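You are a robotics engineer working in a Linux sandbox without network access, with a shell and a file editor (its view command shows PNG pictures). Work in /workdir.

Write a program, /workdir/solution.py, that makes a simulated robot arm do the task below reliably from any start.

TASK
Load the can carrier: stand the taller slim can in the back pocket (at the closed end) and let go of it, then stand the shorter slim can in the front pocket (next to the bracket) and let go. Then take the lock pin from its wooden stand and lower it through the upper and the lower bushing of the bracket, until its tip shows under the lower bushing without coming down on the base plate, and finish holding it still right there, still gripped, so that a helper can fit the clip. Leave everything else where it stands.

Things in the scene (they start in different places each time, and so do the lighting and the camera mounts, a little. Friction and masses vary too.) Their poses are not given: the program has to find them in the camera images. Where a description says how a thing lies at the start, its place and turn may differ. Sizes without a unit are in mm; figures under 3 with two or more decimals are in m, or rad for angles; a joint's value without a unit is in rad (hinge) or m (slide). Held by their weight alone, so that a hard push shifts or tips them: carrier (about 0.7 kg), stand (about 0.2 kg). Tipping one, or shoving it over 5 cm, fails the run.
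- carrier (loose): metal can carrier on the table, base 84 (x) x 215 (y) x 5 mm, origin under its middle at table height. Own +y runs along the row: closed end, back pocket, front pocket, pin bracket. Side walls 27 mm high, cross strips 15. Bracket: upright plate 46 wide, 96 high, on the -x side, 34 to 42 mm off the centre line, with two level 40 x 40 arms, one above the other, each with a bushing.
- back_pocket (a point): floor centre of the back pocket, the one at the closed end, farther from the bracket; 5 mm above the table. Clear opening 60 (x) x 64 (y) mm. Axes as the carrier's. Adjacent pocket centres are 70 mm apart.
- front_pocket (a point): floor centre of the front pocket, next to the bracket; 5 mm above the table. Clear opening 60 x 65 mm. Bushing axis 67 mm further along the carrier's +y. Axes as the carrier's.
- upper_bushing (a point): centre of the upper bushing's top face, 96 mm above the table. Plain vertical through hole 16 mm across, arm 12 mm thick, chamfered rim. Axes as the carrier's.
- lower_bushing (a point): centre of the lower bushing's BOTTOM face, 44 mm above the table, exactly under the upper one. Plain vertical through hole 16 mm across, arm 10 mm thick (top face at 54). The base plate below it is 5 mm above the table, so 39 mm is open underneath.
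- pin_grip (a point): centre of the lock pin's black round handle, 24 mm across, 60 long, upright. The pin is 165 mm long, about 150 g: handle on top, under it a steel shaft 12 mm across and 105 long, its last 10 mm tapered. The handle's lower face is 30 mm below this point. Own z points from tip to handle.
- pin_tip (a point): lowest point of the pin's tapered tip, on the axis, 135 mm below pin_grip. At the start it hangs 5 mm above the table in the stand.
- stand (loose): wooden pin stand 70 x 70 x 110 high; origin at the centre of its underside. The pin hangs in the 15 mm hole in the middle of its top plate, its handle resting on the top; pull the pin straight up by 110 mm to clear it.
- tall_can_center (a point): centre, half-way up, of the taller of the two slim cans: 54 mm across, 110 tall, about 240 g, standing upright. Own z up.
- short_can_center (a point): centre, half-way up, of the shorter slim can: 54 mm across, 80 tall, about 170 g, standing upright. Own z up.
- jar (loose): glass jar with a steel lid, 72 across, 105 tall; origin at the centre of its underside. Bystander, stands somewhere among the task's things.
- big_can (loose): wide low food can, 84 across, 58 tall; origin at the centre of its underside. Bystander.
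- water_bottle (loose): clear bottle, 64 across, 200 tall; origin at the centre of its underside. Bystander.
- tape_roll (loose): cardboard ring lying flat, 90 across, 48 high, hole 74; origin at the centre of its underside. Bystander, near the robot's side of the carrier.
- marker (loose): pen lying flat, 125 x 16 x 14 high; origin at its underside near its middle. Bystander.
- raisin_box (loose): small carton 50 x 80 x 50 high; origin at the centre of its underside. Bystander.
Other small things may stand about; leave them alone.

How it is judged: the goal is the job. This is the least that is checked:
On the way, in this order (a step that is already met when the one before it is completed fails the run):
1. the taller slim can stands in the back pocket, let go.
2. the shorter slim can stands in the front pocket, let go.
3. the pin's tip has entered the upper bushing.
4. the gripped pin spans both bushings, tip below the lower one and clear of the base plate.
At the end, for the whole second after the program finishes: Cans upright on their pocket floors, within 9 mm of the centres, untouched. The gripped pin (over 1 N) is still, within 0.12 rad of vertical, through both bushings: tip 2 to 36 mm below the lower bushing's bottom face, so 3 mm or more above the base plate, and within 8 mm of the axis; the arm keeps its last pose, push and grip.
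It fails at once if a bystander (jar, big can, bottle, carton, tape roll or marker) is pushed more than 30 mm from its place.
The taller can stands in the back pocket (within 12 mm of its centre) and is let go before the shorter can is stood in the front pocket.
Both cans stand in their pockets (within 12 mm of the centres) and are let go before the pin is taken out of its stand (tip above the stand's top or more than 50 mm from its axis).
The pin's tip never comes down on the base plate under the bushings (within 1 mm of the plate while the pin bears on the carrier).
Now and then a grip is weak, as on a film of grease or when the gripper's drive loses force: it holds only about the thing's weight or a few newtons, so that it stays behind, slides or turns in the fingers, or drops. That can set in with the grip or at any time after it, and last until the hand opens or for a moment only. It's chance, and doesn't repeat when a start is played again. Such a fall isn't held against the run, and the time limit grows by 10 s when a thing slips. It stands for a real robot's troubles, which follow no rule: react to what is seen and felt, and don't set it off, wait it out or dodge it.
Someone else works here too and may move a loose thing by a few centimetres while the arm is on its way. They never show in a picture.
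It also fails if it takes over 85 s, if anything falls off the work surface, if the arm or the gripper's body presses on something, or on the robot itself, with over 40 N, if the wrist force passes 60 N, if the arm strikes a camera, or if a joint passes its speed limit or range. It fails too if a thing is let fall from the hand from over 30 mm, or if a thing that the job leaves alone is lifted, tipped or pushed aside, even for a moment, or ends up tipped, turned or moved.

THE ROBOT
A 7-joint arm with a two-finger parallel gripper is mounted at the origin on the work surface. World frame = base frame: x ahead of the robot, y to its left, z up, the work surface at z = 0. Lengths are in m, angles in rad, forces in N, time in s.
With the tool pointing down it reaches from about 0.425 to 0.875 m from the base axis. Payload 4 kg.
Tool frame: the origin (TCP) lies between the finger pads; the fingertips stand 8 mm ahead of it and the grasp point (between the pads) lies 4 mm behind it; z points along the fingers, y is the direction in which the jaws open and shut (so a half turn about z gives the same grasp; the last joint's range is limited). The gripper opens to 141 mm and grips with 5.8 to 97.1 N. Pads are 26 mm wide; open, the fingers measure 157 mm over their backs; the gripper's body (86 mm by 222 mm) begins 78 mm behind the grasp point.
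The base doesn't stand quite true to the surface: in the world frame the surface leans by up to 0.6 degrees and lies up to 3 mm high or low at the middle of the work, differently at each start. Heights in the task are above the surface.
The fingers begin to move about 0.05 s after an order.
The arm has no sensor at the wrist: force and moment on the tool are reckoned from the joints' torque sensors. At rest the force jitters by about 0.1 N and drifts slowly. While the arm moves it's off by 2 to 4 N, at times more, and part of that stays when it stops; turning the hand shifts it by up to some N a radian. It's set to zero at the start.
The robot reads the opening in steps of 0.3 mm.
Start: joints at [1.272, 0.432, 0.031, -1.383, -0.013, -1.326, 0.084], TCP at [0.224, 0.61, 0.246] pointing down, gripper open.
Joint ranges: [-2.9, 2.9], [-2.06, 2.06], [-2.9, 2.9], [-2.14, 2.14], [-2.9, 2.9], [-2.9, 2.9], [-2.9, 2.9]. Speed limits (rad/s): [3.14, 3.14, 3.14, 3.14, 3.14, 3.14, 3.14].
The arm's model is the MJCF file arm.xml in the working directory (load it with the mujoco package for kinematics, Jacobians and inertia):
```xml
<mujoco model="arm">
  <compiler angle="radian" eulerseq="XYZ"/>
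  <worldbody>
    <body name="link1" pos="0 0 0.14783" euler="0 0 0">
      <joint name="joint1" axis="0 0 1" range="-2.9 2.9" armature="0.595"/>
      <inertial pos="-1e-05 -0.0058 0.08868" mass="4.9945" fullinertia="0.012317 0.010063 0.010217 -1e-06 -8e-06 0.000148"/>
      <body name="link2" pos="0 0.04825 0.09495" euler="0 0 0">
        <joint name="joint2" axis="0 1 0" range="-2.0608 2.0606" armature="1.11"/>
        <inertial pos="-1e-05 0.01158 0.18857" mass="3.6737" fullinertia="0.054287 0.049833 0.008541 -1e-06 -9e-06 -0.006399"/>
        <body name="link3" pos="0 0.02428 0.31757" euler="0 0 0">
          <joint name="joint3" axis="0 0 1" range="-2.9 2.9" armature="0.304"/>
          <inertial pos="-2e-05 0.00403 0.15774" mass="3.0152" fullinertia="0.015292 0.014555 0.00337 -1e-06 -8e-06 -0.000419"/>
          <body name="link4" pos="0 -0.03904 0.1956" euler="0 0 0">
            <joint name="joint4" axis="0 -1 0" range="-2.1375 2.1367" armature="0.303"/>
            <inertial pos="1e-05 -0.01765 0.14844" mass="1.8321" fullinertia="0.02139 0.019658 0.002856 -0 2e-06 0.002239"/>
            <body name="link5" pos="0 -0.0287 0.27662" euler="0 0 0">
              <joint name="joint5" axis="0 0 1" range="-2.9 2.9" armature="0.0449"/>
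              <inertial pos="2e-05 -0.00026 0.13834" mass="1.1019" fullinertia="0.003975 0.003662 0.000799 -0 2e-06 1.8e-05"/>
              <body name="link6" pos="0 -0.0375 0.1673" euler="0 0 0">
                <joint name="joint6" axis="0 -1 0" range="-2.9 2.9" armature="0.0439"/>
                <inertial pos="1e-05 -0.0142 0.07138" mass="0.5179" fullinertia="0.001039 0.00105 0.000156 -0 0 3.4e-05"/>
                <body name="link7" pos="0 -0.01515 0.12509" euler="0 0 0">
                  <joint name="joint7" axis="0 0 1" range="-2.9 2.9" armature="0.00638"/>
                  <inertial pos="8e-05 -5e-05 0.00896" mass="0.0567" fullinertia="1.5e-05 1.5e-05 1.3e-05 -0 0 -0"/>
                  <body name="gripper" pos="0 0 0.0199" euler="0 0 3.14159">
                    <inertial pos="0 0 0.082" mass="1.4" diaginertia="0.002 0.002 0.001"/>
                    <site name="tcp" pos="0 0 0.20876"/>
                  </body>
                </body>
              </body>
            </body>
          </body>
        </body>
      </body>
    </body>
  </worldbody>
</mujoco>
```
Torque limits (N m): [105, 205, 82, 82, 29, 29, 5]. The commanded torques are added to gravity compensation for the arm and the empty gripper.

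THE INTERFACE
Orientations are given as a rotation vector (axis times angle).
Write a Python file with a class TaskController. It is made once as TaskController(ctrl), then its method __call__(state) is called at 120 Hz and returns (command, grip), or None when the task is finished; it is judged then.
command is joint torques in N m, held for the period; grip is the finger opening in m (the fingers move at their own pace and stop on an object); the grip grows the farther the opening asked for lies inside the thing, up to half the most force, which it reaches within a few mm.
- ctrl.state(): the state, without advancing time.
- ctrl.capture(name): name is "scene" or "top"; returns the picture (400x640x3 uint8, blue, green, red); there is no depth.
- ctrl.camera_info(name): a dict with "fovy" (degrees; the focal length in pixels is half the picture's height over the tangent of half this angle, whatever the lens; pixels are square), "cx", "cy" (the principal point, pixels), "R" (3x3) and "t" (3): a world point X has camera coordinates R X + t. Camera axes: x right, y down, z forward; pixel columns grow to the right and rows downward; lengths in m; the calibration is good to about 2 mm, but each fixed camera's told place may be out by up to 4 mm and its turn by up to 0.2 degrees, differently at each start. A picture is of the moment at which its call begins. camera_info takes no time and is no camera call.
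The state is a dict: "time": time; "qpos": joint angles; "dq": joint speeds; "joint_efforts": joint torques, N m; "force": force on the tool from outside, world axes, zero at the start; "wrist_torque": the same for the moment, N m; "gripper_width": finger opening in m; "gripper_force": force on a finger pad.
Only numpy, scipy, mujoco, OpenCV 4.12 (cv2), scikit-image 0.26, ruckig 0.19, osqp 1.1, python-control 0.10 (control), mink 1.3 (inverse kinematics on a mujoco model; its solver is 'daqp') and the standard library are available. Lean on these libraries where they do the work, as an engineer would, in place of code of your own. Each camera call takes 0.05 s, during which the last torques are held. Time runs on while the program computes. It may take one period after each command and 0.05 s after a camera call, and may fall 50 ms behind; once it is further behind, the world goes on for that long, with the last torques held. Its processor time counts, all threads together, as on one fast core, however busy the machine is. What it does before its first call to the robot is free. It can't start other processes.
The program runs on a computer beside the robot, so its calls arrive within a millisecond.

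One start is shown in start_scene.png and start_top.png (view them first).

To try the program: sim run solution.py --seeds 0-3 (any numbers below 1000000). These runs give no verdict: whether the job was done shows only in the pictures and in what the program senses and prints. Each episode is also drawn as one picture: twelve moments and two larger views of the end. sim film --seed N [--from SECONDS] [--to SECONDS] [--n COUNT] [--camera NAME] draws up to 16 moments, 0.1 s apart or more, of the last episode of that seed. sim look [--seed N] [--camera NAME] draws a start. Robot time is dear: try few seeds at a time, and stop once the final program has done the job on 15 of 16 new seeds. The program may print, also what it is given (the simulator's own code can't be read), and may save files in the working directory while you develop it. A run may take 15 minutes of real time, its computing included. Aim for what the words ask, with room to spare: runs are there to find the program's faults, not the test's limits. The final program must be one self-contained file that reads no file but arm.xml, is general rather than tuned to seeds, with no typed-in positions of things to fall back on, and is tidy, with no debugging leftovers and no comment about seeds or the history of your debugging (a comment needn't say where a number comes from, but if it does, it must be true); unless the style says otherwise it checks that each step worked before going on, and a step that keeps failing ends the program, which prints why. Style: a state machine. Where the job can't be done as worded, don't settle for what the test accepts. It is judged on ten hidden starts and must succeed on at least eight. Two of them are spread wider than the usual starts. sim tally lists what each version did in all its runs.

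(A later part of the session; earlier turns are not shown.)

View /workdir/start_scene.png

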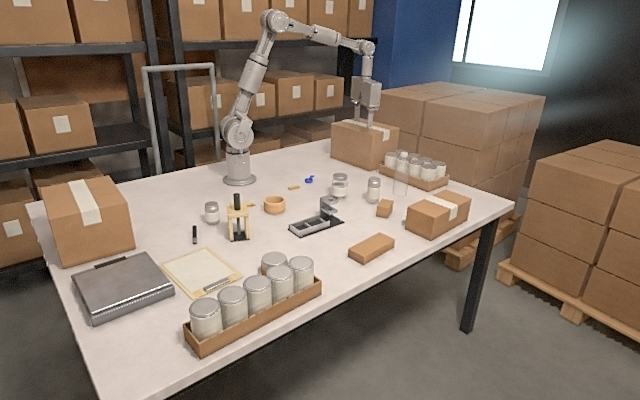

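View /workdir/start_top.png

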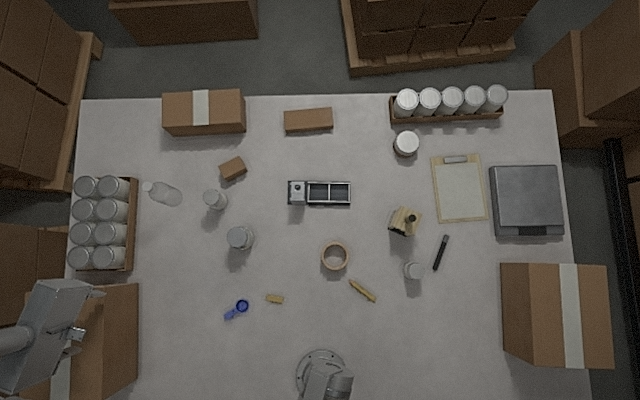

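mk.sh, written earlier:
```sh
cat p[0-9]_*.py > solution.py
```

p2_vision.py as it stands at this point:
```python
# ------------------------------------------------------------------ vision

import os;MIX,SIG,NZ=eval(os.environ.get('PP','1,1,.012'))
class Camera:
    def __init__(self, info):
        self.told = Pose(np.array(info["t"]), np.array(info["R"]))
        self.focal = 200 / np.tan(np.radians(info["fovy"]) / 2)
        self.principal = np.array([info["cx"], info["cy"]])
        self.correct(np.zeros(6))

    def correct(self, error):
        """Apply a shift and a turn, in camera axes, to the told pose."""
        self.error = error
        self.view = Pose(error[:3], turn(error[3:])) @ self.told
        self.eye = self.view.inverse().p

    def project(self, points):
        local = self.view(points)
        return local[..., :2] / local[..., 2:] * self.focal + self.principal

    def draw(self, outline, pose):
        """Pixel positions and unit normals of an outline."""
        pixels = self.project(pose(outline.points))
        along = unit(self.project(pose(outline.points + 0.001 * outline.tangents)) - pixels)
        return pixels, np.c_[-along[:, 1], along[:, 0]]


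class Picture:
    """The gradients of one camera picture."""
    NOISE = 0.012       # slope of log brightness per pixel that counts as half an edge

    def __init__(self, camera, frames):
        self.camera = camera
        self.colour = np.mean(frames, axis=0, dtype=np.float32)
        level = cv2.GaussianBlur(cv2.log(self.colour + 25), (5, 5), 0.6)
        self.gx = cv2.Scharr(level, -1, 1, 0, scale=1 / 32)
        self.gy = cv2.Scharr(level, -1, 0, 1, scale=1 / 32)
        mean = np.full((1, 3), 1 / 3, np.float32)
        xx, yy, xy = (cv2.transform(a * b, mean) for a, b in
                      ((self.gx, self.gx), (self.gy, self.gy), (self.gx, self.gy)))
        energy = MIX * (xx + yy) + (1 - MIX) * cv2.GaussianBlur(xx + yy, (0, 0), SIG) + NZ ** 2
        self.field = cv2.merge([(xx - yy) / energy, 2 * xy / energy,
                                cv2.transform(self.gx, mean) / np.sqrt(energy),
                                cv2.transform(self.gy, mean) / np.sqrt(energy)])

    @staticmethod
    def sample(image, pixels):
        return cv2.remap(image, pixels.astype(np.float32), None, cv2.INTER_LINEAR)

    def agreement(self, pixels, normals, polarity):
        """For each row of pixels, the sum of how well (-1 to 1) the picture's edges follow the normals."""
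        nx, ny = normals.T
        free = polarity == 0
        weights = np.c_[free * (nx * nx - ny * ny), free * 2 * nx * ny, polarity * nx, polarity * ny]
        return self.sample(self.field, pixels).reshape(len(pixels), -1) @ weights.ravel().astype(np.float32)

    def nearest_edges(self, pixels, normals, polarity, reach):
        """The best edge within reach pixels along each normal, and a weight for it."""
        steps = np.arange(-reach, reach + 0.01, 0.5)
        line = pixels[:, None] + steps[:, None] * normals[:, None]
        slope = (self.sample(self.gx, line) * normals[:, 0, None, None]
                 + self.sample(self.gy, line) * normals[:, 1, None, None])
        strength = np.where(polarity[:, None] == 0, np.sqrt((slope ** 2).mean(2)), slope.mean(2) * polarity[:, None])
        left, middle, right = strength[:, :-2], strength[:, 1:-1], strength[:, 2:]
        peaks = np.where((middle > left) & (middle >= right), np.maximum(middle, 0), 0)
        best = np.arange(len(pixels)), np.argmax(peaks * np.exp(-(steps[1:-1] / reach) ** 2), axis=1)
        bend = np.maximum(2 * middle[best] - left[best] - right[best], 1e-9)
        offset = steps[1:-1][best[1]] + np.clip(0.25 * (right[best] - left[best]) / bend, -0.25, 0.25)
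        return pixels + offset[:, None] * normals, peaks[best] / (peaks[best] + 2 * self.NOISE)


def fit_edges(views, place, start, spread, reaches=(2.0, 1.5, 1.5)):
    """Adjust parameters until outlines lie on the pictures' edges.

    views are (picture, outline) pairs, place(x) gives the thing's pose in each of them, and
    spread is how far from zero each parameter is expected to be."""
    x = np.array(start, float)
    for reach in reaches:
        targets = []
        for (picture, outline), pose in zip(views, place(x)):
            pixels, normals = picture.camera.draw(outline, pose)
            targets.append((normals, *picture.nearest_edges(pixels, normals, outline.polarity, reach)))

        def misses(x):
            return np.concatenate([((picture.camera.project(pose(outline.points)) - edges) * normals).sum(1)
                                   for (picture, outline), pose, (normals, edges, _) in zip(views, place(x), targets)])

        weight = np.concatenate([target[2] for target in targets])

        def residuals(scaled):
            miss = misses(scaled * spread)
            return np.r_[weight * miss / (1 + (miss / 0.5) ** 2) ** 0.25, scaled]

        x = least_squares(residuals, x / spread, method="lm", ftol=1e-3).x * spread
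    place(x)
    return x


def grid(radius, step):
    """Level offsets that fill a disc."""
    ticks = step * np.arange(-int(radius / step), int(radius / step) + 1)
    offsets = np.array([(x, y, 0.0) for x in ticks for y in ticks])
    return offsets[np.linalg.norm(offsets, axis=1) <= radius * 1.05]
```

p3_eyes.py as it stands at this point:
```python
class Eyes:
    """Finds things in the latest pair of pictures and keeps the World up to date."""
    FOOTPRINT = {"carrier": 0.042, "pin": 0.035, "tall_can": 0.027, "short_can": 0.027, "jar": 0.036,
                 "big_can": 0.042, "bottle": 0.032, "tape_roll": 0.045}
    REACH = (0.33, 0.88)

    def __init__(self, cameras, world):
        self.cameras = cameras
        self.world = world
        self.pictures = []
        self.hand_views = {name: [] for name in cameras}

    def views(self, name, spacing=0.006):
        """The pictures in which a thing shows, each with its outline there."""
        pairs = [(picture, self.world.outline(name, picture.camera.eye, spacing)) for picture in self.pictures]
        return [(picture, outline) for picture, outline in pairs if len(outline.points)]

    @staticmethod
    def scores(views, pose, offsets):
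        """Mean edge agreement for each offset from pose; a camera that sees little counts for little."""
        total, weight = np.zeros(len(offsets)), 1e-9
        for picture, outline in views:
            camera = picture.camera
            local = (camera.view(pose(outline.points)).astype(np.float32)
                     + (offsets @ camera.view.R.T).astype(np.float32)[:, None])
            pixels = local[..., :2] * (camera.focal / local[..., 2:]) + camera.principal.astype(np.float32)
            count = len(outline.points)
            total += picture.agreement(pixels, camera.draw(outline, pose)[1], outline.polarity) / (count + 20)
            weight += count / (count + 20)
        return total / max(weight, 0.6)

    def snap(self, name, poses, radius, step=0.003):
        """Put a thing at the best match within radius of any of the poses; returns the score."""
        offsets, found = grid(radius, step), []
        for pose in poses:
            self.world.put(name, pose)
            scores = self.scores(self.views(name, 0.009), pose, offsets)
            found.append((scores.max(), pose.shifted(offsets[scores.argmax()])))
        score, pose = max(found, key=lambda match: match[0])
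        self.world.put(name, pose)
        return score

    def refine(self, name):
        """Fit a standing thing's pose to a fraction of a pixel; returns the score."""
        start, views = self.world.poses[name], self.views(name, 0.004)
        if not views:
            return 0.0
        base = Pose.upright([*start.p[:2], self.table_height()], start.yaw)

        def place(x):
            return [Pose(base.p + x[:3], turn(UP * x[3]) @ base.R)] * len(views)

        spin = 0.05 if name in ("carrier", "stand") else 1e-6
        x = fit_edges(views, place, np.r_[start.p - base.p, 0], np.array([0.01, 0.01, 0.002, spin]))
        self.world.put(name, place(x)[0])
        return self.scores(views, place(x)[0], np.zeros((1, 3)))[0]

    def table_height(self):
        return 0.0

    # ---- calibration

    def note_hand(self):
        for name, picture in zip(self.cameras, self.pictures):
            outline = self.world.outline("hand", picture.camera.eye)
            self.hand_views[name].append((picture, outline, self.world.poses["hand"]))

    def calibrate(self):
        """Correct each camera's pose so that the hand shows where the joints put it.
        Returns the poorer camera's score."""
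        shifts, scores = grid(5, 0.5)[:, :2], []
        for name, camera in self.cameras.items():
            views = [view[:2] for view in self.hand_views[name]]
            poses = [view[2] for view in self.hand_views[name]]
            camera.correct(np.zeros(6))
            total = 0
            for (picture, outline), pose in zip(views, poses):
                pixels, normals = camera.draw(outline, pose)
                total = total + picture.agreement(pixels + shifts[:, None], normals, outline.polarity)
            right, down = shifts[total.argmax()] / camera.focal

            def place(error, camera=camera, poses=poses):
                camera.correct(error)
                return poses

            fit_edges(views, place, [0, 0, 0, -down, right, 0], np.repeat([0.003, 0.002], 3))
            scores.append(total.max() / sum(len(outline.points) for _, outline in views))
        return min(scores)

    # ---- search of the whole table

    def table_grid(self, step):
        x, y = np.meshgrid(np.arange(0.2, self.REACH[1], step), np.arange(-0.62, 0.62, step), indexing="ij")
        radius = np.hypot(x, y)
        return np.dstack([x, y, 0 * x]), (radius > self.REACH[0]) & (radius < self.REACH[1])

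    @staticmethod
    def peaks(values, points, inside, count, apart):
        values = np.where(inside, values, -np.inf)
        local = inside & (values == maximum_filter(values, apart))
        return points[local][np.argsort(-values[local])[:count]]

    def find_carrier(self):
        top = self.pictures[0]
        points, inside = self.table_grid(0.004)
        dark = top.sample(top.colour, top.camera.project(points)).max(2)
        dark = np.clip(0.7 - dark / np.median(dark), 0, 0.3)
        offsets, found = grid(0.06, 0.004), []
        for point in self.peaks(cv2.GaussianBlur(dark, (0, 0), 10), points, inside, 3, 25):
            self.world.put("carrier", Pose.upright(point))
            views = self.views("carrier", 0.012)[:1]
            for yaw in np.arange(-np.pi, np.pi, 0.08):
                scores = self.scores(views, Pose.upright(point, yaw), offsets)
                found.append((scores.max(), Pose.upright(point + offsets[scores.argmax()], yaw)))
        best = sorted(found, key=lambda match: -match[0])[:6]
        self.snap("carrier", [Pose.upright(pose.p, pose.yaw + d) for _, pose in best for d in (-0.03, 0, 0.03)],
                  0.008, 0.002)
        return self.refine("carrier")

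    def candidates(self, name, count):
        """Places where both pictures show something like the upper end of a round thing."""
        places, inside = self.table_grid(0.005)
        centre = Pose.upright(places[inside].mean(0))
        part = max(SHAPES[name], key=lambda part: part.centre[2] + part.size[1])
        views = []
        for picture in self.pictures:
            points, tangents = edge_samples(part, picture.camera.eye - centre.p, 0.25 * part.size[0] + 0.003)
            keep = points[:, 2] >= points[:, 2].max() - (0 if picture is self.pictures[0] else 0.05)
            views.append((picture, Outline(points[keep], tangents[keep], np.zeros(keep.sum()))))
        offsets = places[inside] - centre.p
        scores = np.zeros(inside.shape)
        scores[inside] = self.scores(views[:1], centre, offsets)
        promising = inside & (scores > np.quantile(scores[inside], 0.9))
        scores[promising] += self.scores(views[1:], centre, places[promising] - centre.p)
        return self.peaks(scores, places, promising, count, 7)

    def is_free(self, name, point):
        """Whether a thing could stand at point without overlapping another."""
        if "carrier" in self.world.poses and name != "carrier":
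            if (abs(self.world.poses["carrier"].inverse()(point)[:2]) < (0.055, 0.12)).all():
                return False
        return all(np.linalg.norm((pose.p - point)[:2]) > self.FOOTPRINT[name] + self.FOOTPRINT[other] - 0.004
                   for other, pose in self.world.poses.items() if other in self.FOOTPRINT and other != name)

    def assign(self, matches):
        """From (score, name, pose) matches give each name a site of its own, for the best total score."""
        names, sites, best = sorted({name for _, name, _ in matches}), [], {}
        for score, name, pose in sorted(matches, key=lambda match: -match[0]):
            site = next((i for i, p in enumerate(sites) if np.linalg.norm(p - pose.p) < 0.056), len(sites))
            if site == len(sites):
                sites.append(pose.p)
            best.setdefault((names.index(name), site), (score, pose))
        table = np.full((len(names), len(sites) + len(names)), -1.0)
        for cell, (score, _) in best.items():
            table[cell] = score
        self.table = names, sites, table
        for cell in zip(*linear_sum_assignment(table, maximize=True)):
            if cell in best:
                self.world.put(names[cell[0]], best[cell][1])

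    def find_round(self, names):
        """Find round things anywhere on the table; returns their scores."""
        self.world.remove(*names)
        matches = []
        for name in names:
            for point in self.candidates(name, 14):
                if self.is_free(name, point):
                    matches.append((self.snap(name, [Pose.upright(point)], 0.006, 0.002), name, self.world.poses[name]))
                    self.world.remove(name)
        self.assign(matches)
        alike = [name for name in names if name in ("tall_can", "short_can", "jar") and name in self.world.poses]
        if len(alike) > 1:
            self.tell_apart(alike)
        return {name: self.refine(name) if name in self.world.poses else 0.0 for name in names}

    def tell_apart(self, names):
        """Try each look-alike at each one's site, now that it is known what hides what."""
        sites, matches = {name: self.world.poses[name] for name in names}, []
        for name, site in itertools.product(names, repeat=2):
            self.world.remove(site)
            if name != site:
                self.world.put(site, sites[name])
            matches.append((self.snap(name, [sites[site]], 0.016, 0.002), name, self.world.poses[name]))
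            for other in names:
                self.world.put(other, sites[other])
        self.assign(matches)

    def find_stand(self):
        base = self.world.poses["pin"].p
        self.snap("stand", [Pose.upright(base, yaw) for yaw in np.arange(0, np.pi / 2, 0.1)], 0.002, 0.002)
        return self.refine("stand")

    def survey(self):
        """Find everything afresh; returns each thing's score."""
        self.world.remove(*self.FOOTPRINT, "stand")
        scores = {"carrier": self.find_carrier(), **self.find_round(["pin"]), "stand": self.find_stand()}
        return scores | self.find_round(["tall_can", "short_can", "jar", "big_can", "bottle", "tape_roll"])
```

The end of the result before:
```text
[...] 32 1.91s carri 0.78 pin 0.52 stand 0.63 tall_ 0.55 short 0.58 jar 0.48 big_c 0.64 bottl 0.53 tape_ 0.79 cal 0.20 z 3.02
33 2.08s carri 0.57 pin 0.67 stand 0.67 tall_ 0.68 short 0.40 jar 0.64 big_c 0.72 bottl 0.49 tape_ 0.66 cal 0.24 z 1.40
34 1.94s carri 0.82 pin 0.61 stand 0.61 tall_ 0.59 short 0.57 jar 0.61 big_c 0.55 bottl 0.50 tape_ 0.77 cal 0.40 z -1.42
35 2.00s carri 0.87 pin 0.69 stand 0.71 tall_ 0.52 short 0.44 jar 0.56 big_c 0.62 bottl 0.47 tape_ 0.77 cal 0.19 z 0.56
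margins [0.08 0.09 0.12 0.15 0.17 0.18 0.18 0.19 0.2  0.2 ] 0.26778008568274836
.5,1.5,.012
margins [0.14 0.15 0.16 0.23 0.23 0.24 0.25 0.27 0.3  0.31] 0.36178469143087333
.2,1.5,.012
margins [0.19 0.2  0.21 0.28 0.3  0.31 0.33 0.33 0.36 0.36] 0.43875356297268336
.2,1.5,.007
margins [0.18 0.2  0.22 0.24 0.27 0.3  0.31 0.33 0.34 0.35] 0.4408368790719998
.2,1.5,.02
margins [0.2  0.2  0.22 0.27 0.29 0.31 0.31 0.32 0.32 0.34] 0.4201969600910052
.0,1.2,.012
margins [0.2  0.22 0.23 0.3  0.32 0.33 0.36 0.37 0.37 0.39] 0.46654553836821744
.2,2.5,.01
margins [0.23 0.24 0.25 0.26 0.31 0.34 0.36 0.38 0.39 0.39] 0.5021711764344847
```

```bash
cd /workdir; python - <<'E'
t=open('p2_vision.py').read()
t=t.replace("energy = MIX * (xx + yy) + (1 - MIX) * cv2.GaussianBlur(xx + yy, (0, 0), SIG) + NZ ** 2","energy = cv2.GaussianBlur(xx + yy, (0, 0), 1.6) + self.NOISE ** 2")
t=t.replace("import os;MIX,SIG,NZ=eval(os.environ.get('PP','1,1,.012'))\n","").replace("how well (-1 to 1) the","how well (about -1 to 1) the")
open('p2_vision.py','w').write(t)
t=open('p3_eyes.py').read()
t=t.replace("""something like the upper end of a round thing.""","""something like the clearest end of a round thing.""")
t=t.replace("""        part = max(SHAPES[name], key=lambda part: part.centre[2] + part.size[1])
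""","""        end = -1 if name == "bottle" else 1     # the white cap can vanish against the table
        part = max(SHAPES[name], key=lambda part: end * part.centre[2] + part.size[1])
""")
t=t.replace("""            keep = points[:, 2] >= points[:, 2].max() - (0 if picture is self.pictures[0] else 0.05)
""","""            height = end * points[:, 2]
            keep = height >= height.max() - (0 if picture is self.pictures[0] else 0.05)
""")
open('p3_eyes.py','w').write(t)
E
sh mk.sh; python sv.py 0 36
```

View /workdir/pics/sv1.png

View /workdir/pics/sv2.png

```text
0 1.82s carri 0.98 pin 0.90 stand 0.94 tall_ 1.01 short 1.00 jar 0.95 big_c 1.00 bottl 0.78 tape_ 1.09 cal 0.33 z 3.59
1 1.75s carri 0.77 pin 0.72 stand 0.86 tall_ 1.30 short 0.86 jar 0.88 big_c 1.15 bottl 0.82 tape_ 1.23 cal 0.68 z 0.31
2 1.90s carri 1.01 pin 0.69 stand 0.65 tall_ 0.93 short 0.86 jar 0.83 big_c 0.81 bottl 0.85 tape_ 1.19 cal 0.40 z -0.21
3 1.82s carri 1.03 pin 0.65 stand 0.65 tall_ 0.80 short 1.00 jar 0.91 big_c 0.88 bottl 0.95 tape_ 1.20 cal 0.65 z -1.42
4 1.80s carri 1.03 pin 0.96 stand 0.85 tall_ 0.97 short 0.81 jar 1.19 big_c 0.88 bottl 0.78 tape_ 1.18 cal 0.25 z 3.78
5 1.93s carri 1.00 pin 0.72 stand 0.83 tall_ 1.10 short 1.05 jar 0.80 big_c 0.93 bottl 0.85 tape_ 0.69 cal 0.67 z -0.10
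6 1.95s carri 0.99 pin 0.73 stand 0.89 tall_ 1.03 short 0.79 jar 1.06 big_c 1.21 bottl 0.67 tape_ 1.15 cal 0.53 z 3.54
7 1.76s carri 0.96 pin 0.75 stand 0.71 tall_ 0.86 short 0.95 jar 0.90 big_c 0.74 bottl 0.79 tape_ 1.21 cal 0.67 z 2.95
8 1.89s carri 0.97 pin 0.79 stand 0.86 tall_ 0.94 short 0.72 jar 1.00 big_c 0.79 bottl 0.52 tape_ 1.19 cal 0.42 z 0.47
9 1.85s carri 0.95 pin 0.82 stand 0.61 tall_ 1.02 short 1.25 jar 1.01 big_c 0.89 bottl 0.82 tape_ 1.18 cal 0.89 z -0.31
10 1.90s carri 0.80 pin 0.67 stand 0.92 tall_ 0.86 short 1.03 jar 1.00 big_c 1.07 bottl 0.75 tape_ 1.26 cal 0.60 z 1.16
11 1.91s carri 1.00 pin 0.74 stand 0.92 tall_ 0.92 short 1.03 jar 0.77 big_c 0.86 bottl 0.83 tape_ 0.99 cal 0.60 z -1.29
12 1.86s carri 1.04 pin 0.80 stand 0.73 tall_ 1.12 short 1.13 jar 0.97 big_c 0.70 bottl 0.76 tape_ 1.27 cal 0.90 z 1.72
13 1.96s carri 0.97 pin 0.71 stand 0.84 tall_ 0.85 short 0.97 jar 1.03 big_c 0.96 bottl 0.95 tape_ 1.31 cal 0.44 z 0.99
14 1.76s carri 0.97 pin 0.75 stand 0.89 tall_ 1.13 short 1.00 jar 1.10 big_c 0.82 bottl 1.01 tape_ 1.16 cal 0.84 z 2.21
15 1.88s carri 0.77 pin 0.76 stand 0.79 tall_ 1.01 short 0.86 jar 0.83 big_c 0.72 bottl 0.78 tape_ 1.23 cal 0.44 z -1.71
16 1.90s carri 0.94 pin 0.79 stand 0.99 tall_ 1.02 short 0.99 jar 0.96 big_c 0.85 bottl 0.88 tape_ 1.07 cal 0.26 z 4.87
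17 1.85s carri 1.05 pin 0.95 stand 1.04 tall_ 1.14 short 1.05 jar 0.94 big_c 0.64 bottl 0.77 tape_ 1.21 cal 0.66 z 1.17
18 1.92s carri 0.96 pin 0.86 stand 0.91 tall_ 0.90 short 0.95 jar 1.01 big_c 1.00 bottl 0.51 tape_ 1.11 cal 0.64 z 3.91
19 1.92s carri 1.09 pin 0.81 stand 0.75 tall_ 1.02 short 0.94 jar 0.97 big_c 0.67 bottl 0.68 tape_ 1.24 cal 0.63 z 2.77
20 1.77s carri 1.03 pin 0.75 stand 0.89 tall_ 1.11 short 0.80 jar 0.79 big_c 0.88 bottl 0.97 tape_ 1.04 cal 0.51 z 2.68
21 1.86s carri 0.82 pin 0.85 stand 0.89 tall_ 0.93 short 0.90 jar 0.93 big_c 0.78 bottl 0.82 tape_ 1.24 cal 0.56 z 2.52
22 1.93s carri 1.00 pin 0.71 stand 0.83 tall_ 0.81 short 0.80 jar 1.03 big_c 0.70 bottl 0.84 tape_ 1.28 cal 0.42 z 0.43
23 1.84s carri 0.93 pin 0.77 stand 0.76 tall_ 0.98 short 1.09 jar 0.72 big_c 0.97 bottl 1.00 tape_ 1.27 cal 0.56 z 4.59
24 1.79s carri 1.06 pin 0.57 stand 0.92 tall_ 0.77 short 0.73 jar 1.03 big_c 0.90 bottl 0.81 tape_ 1.20 cal 0.28 z 1.64
25 1.69s carri 0.95 pin 0.80 stand 0.85 tall_ 0.92 short 0.99 jar 0.86 big_c 0.66 bottl 0.85 tape_ 1.35 cal 0.40 z 1.47
26 1.83s carri 1.01 pin 1.09 stand 1.31 tall_ 0.81 short 0.58 jar 0.91 big_c 0.89 bottl 0.75 tape_ 0.93 cal 0.43 z -0.78
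27 1.79s carri 0.96 pin 0.70 stand 0.86 tall_ 0.87 short 1.01 jar 0.88 big_c 0.85 bottl 0.84 tape_ 1.25 cal 0.76 z 3.58
28 1.94s carri 1.04 pin 0.84 stand 0.73 tall_ 1.22 short 0.92 jar 1.00 big_c 0.89 bottl 0.82 tape_ 1.27 cal 0.71 z 3.73
29 1.89s carri 1.01 pin 0.92 stand 0.89 tall_ 0.82 short 0.90 jar 0.86 big_c 0.79 bottl 0.84 tape_ 1.21 cal 0.54 z 1.29
30 1.75s carri 0.86 pin 0.75 stand 0.66 tall_ 0.93 short 0.96 jar 1.01 big_c 0.83 bottl 0.69 tape_ 1.12 cal 0.50 z 1.26
31 1.73s carri 0.95 pin 0.80 stand 0.81 tall_ 1.01 short 0.87 jar 0.74 big_c 0.82 bottl 0.47 tape_ 1.20 cal 0.54 z 4.26
32 1.85s carri 0.96 pin 0.66 stand 0.84 tall_ 0.89 short 1.04 jar 0.79 big_c 0.96 bottl 0.83 tape_ 1.24 cal 0.45 z 3.18
33 1.95s carri 0.67 pin 0.86 stand 0.95 tall_ 1.10 short 0.63 jar 1.12 big_c 1.17 bottl 0.77 tape_ 1.11 cal 0.43 z 1.39
34 1.83s carri 1.03 pin 0.80 stand 0.84 tall_ 0.93 short 0.84 jar 1.00 big_c 0.74 bottl 0.85 tape_ 1.24 cal 0.46 z -1.40
35 1.99s carri 1.09 pin 0.93 stand 1.13 tall_ 0.84 short 0.76 jar 0.96 big_c 0.93 bottl 0.79 tape_ 1.15 cal 0.41 z 1.01
margins [0.25 0.26 0.28 0.33 0.4  0.4  0.41 0.42 0.42 0.43] 0.5400605065857932
```

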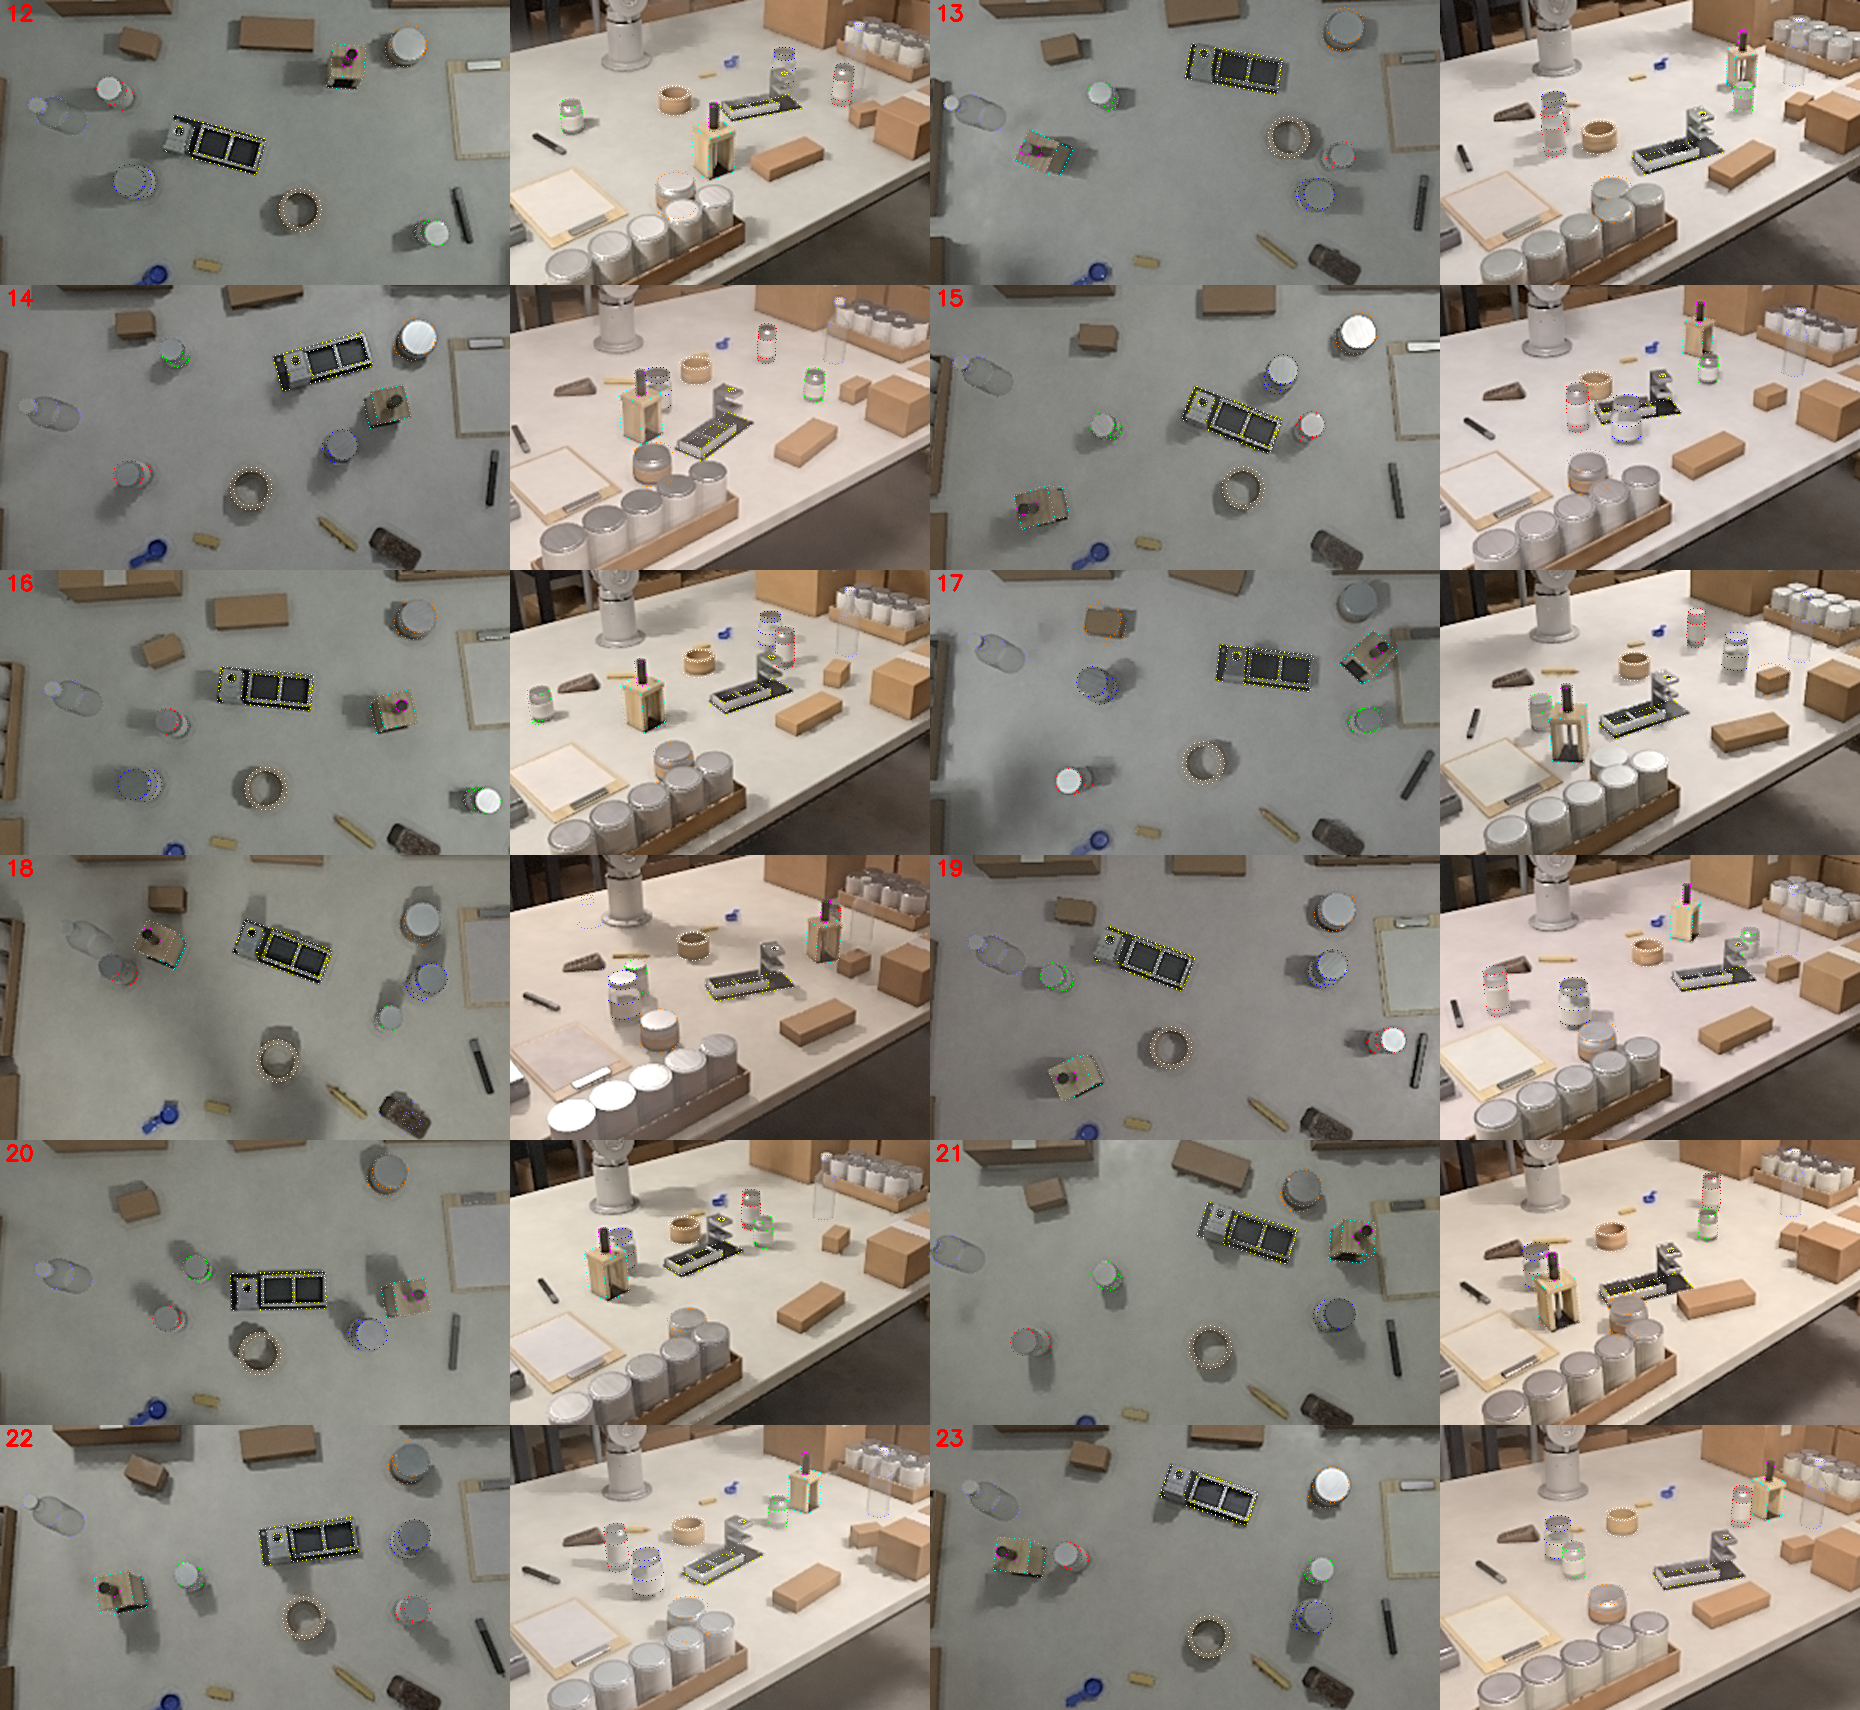

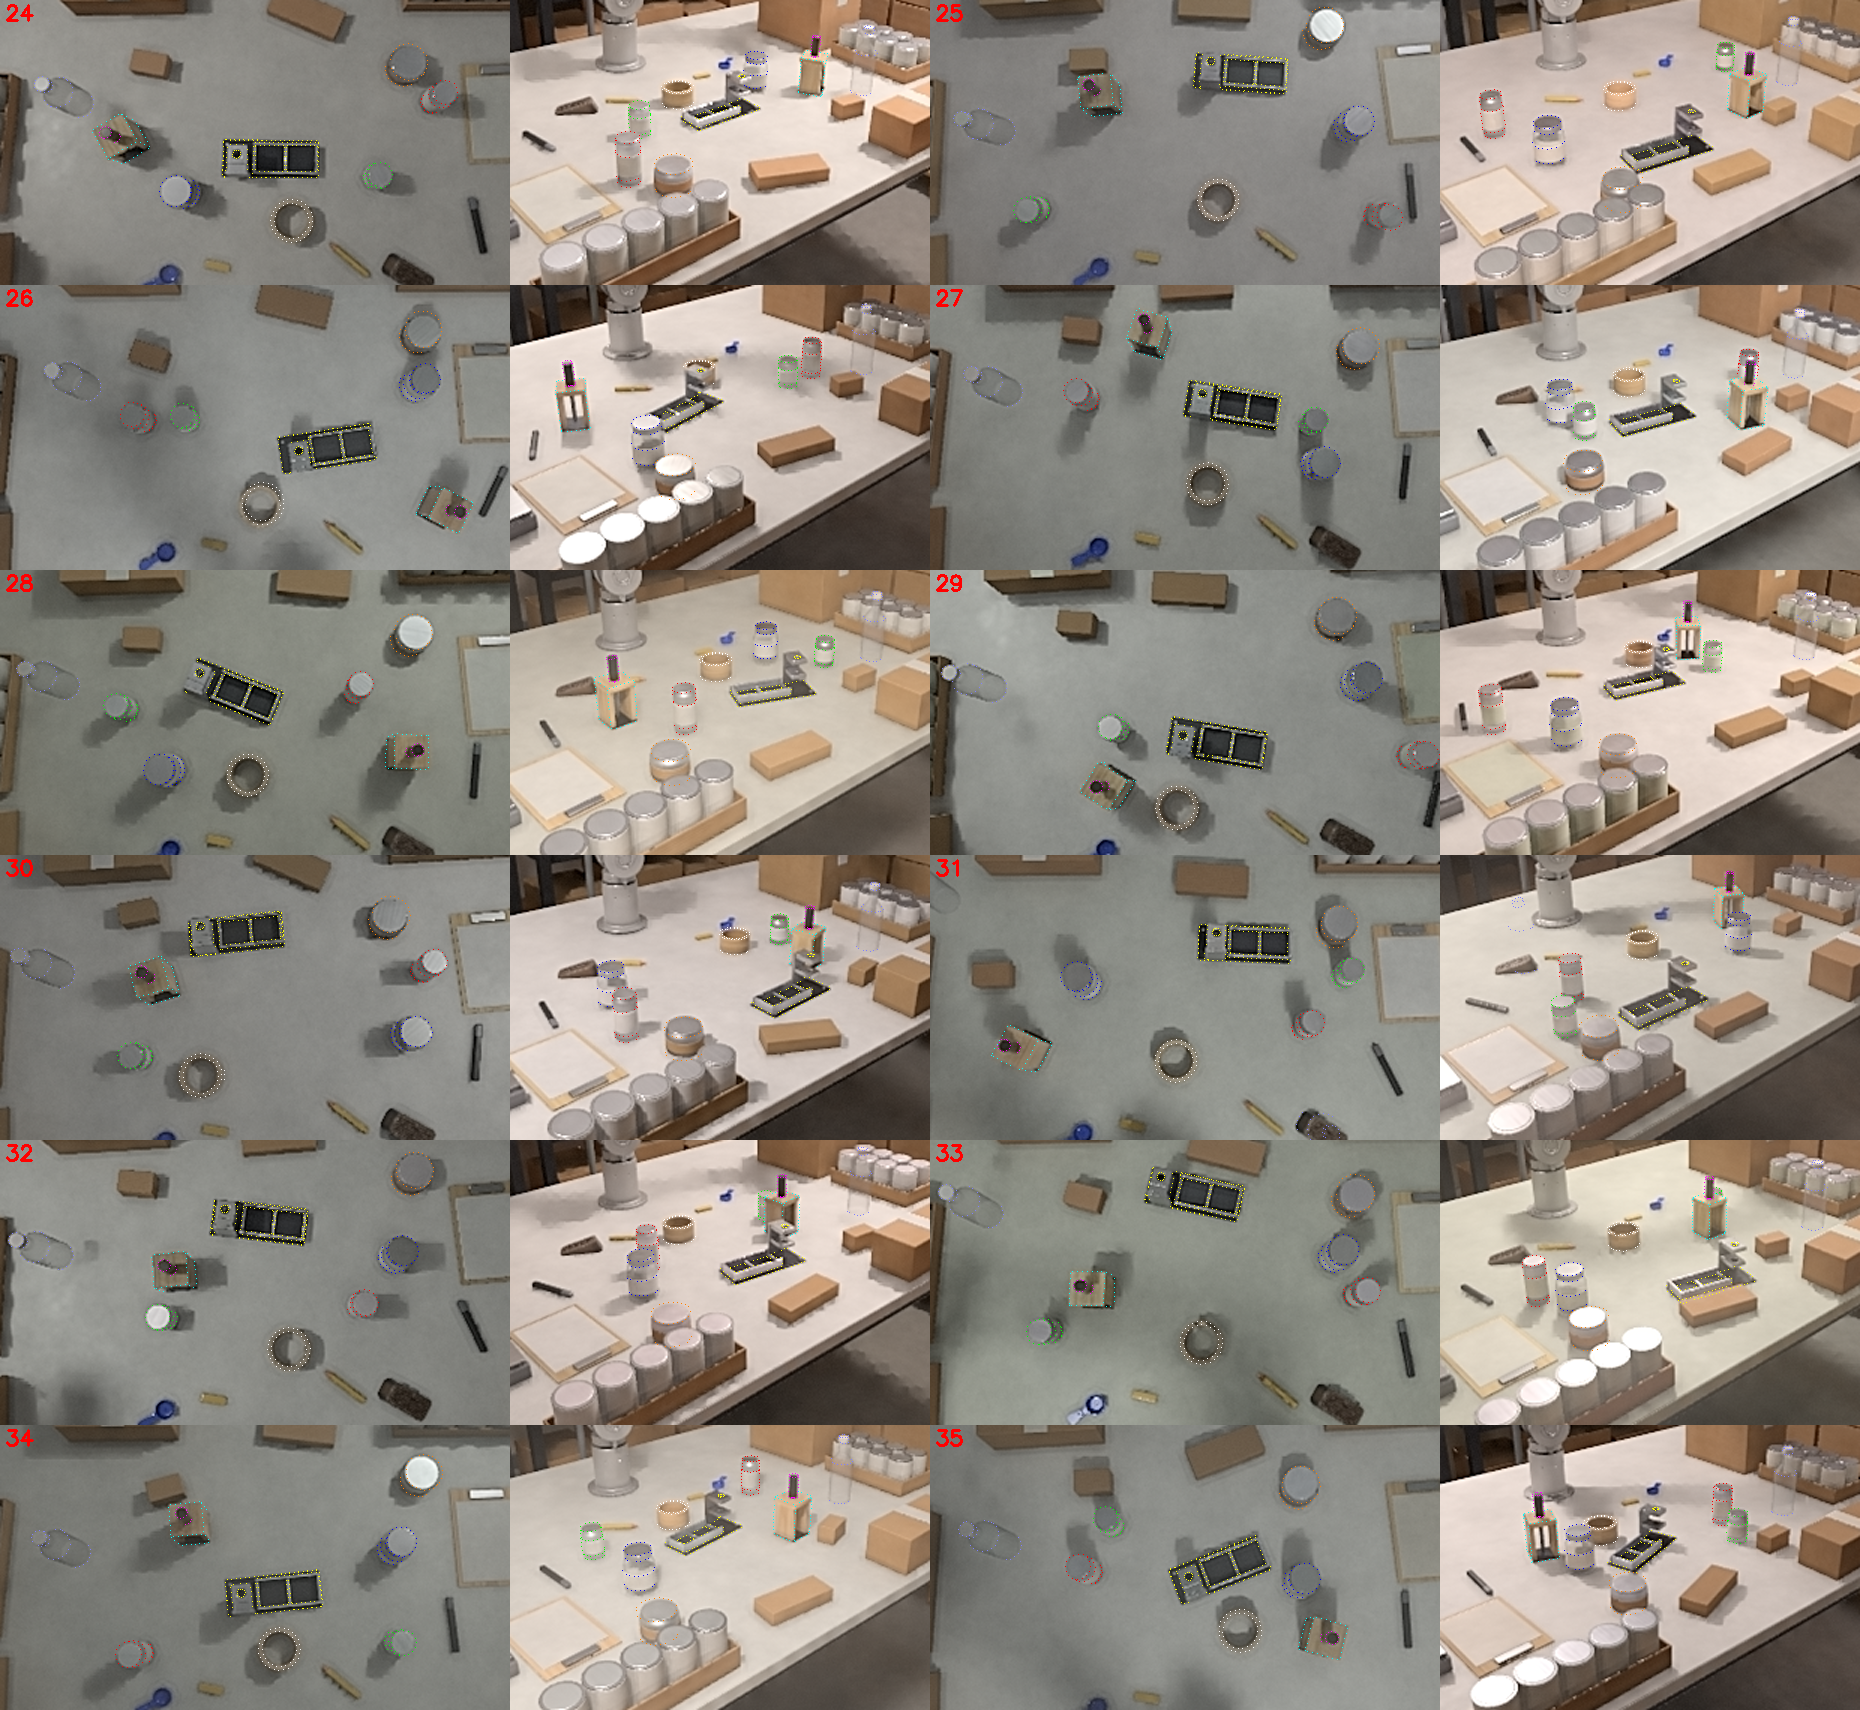

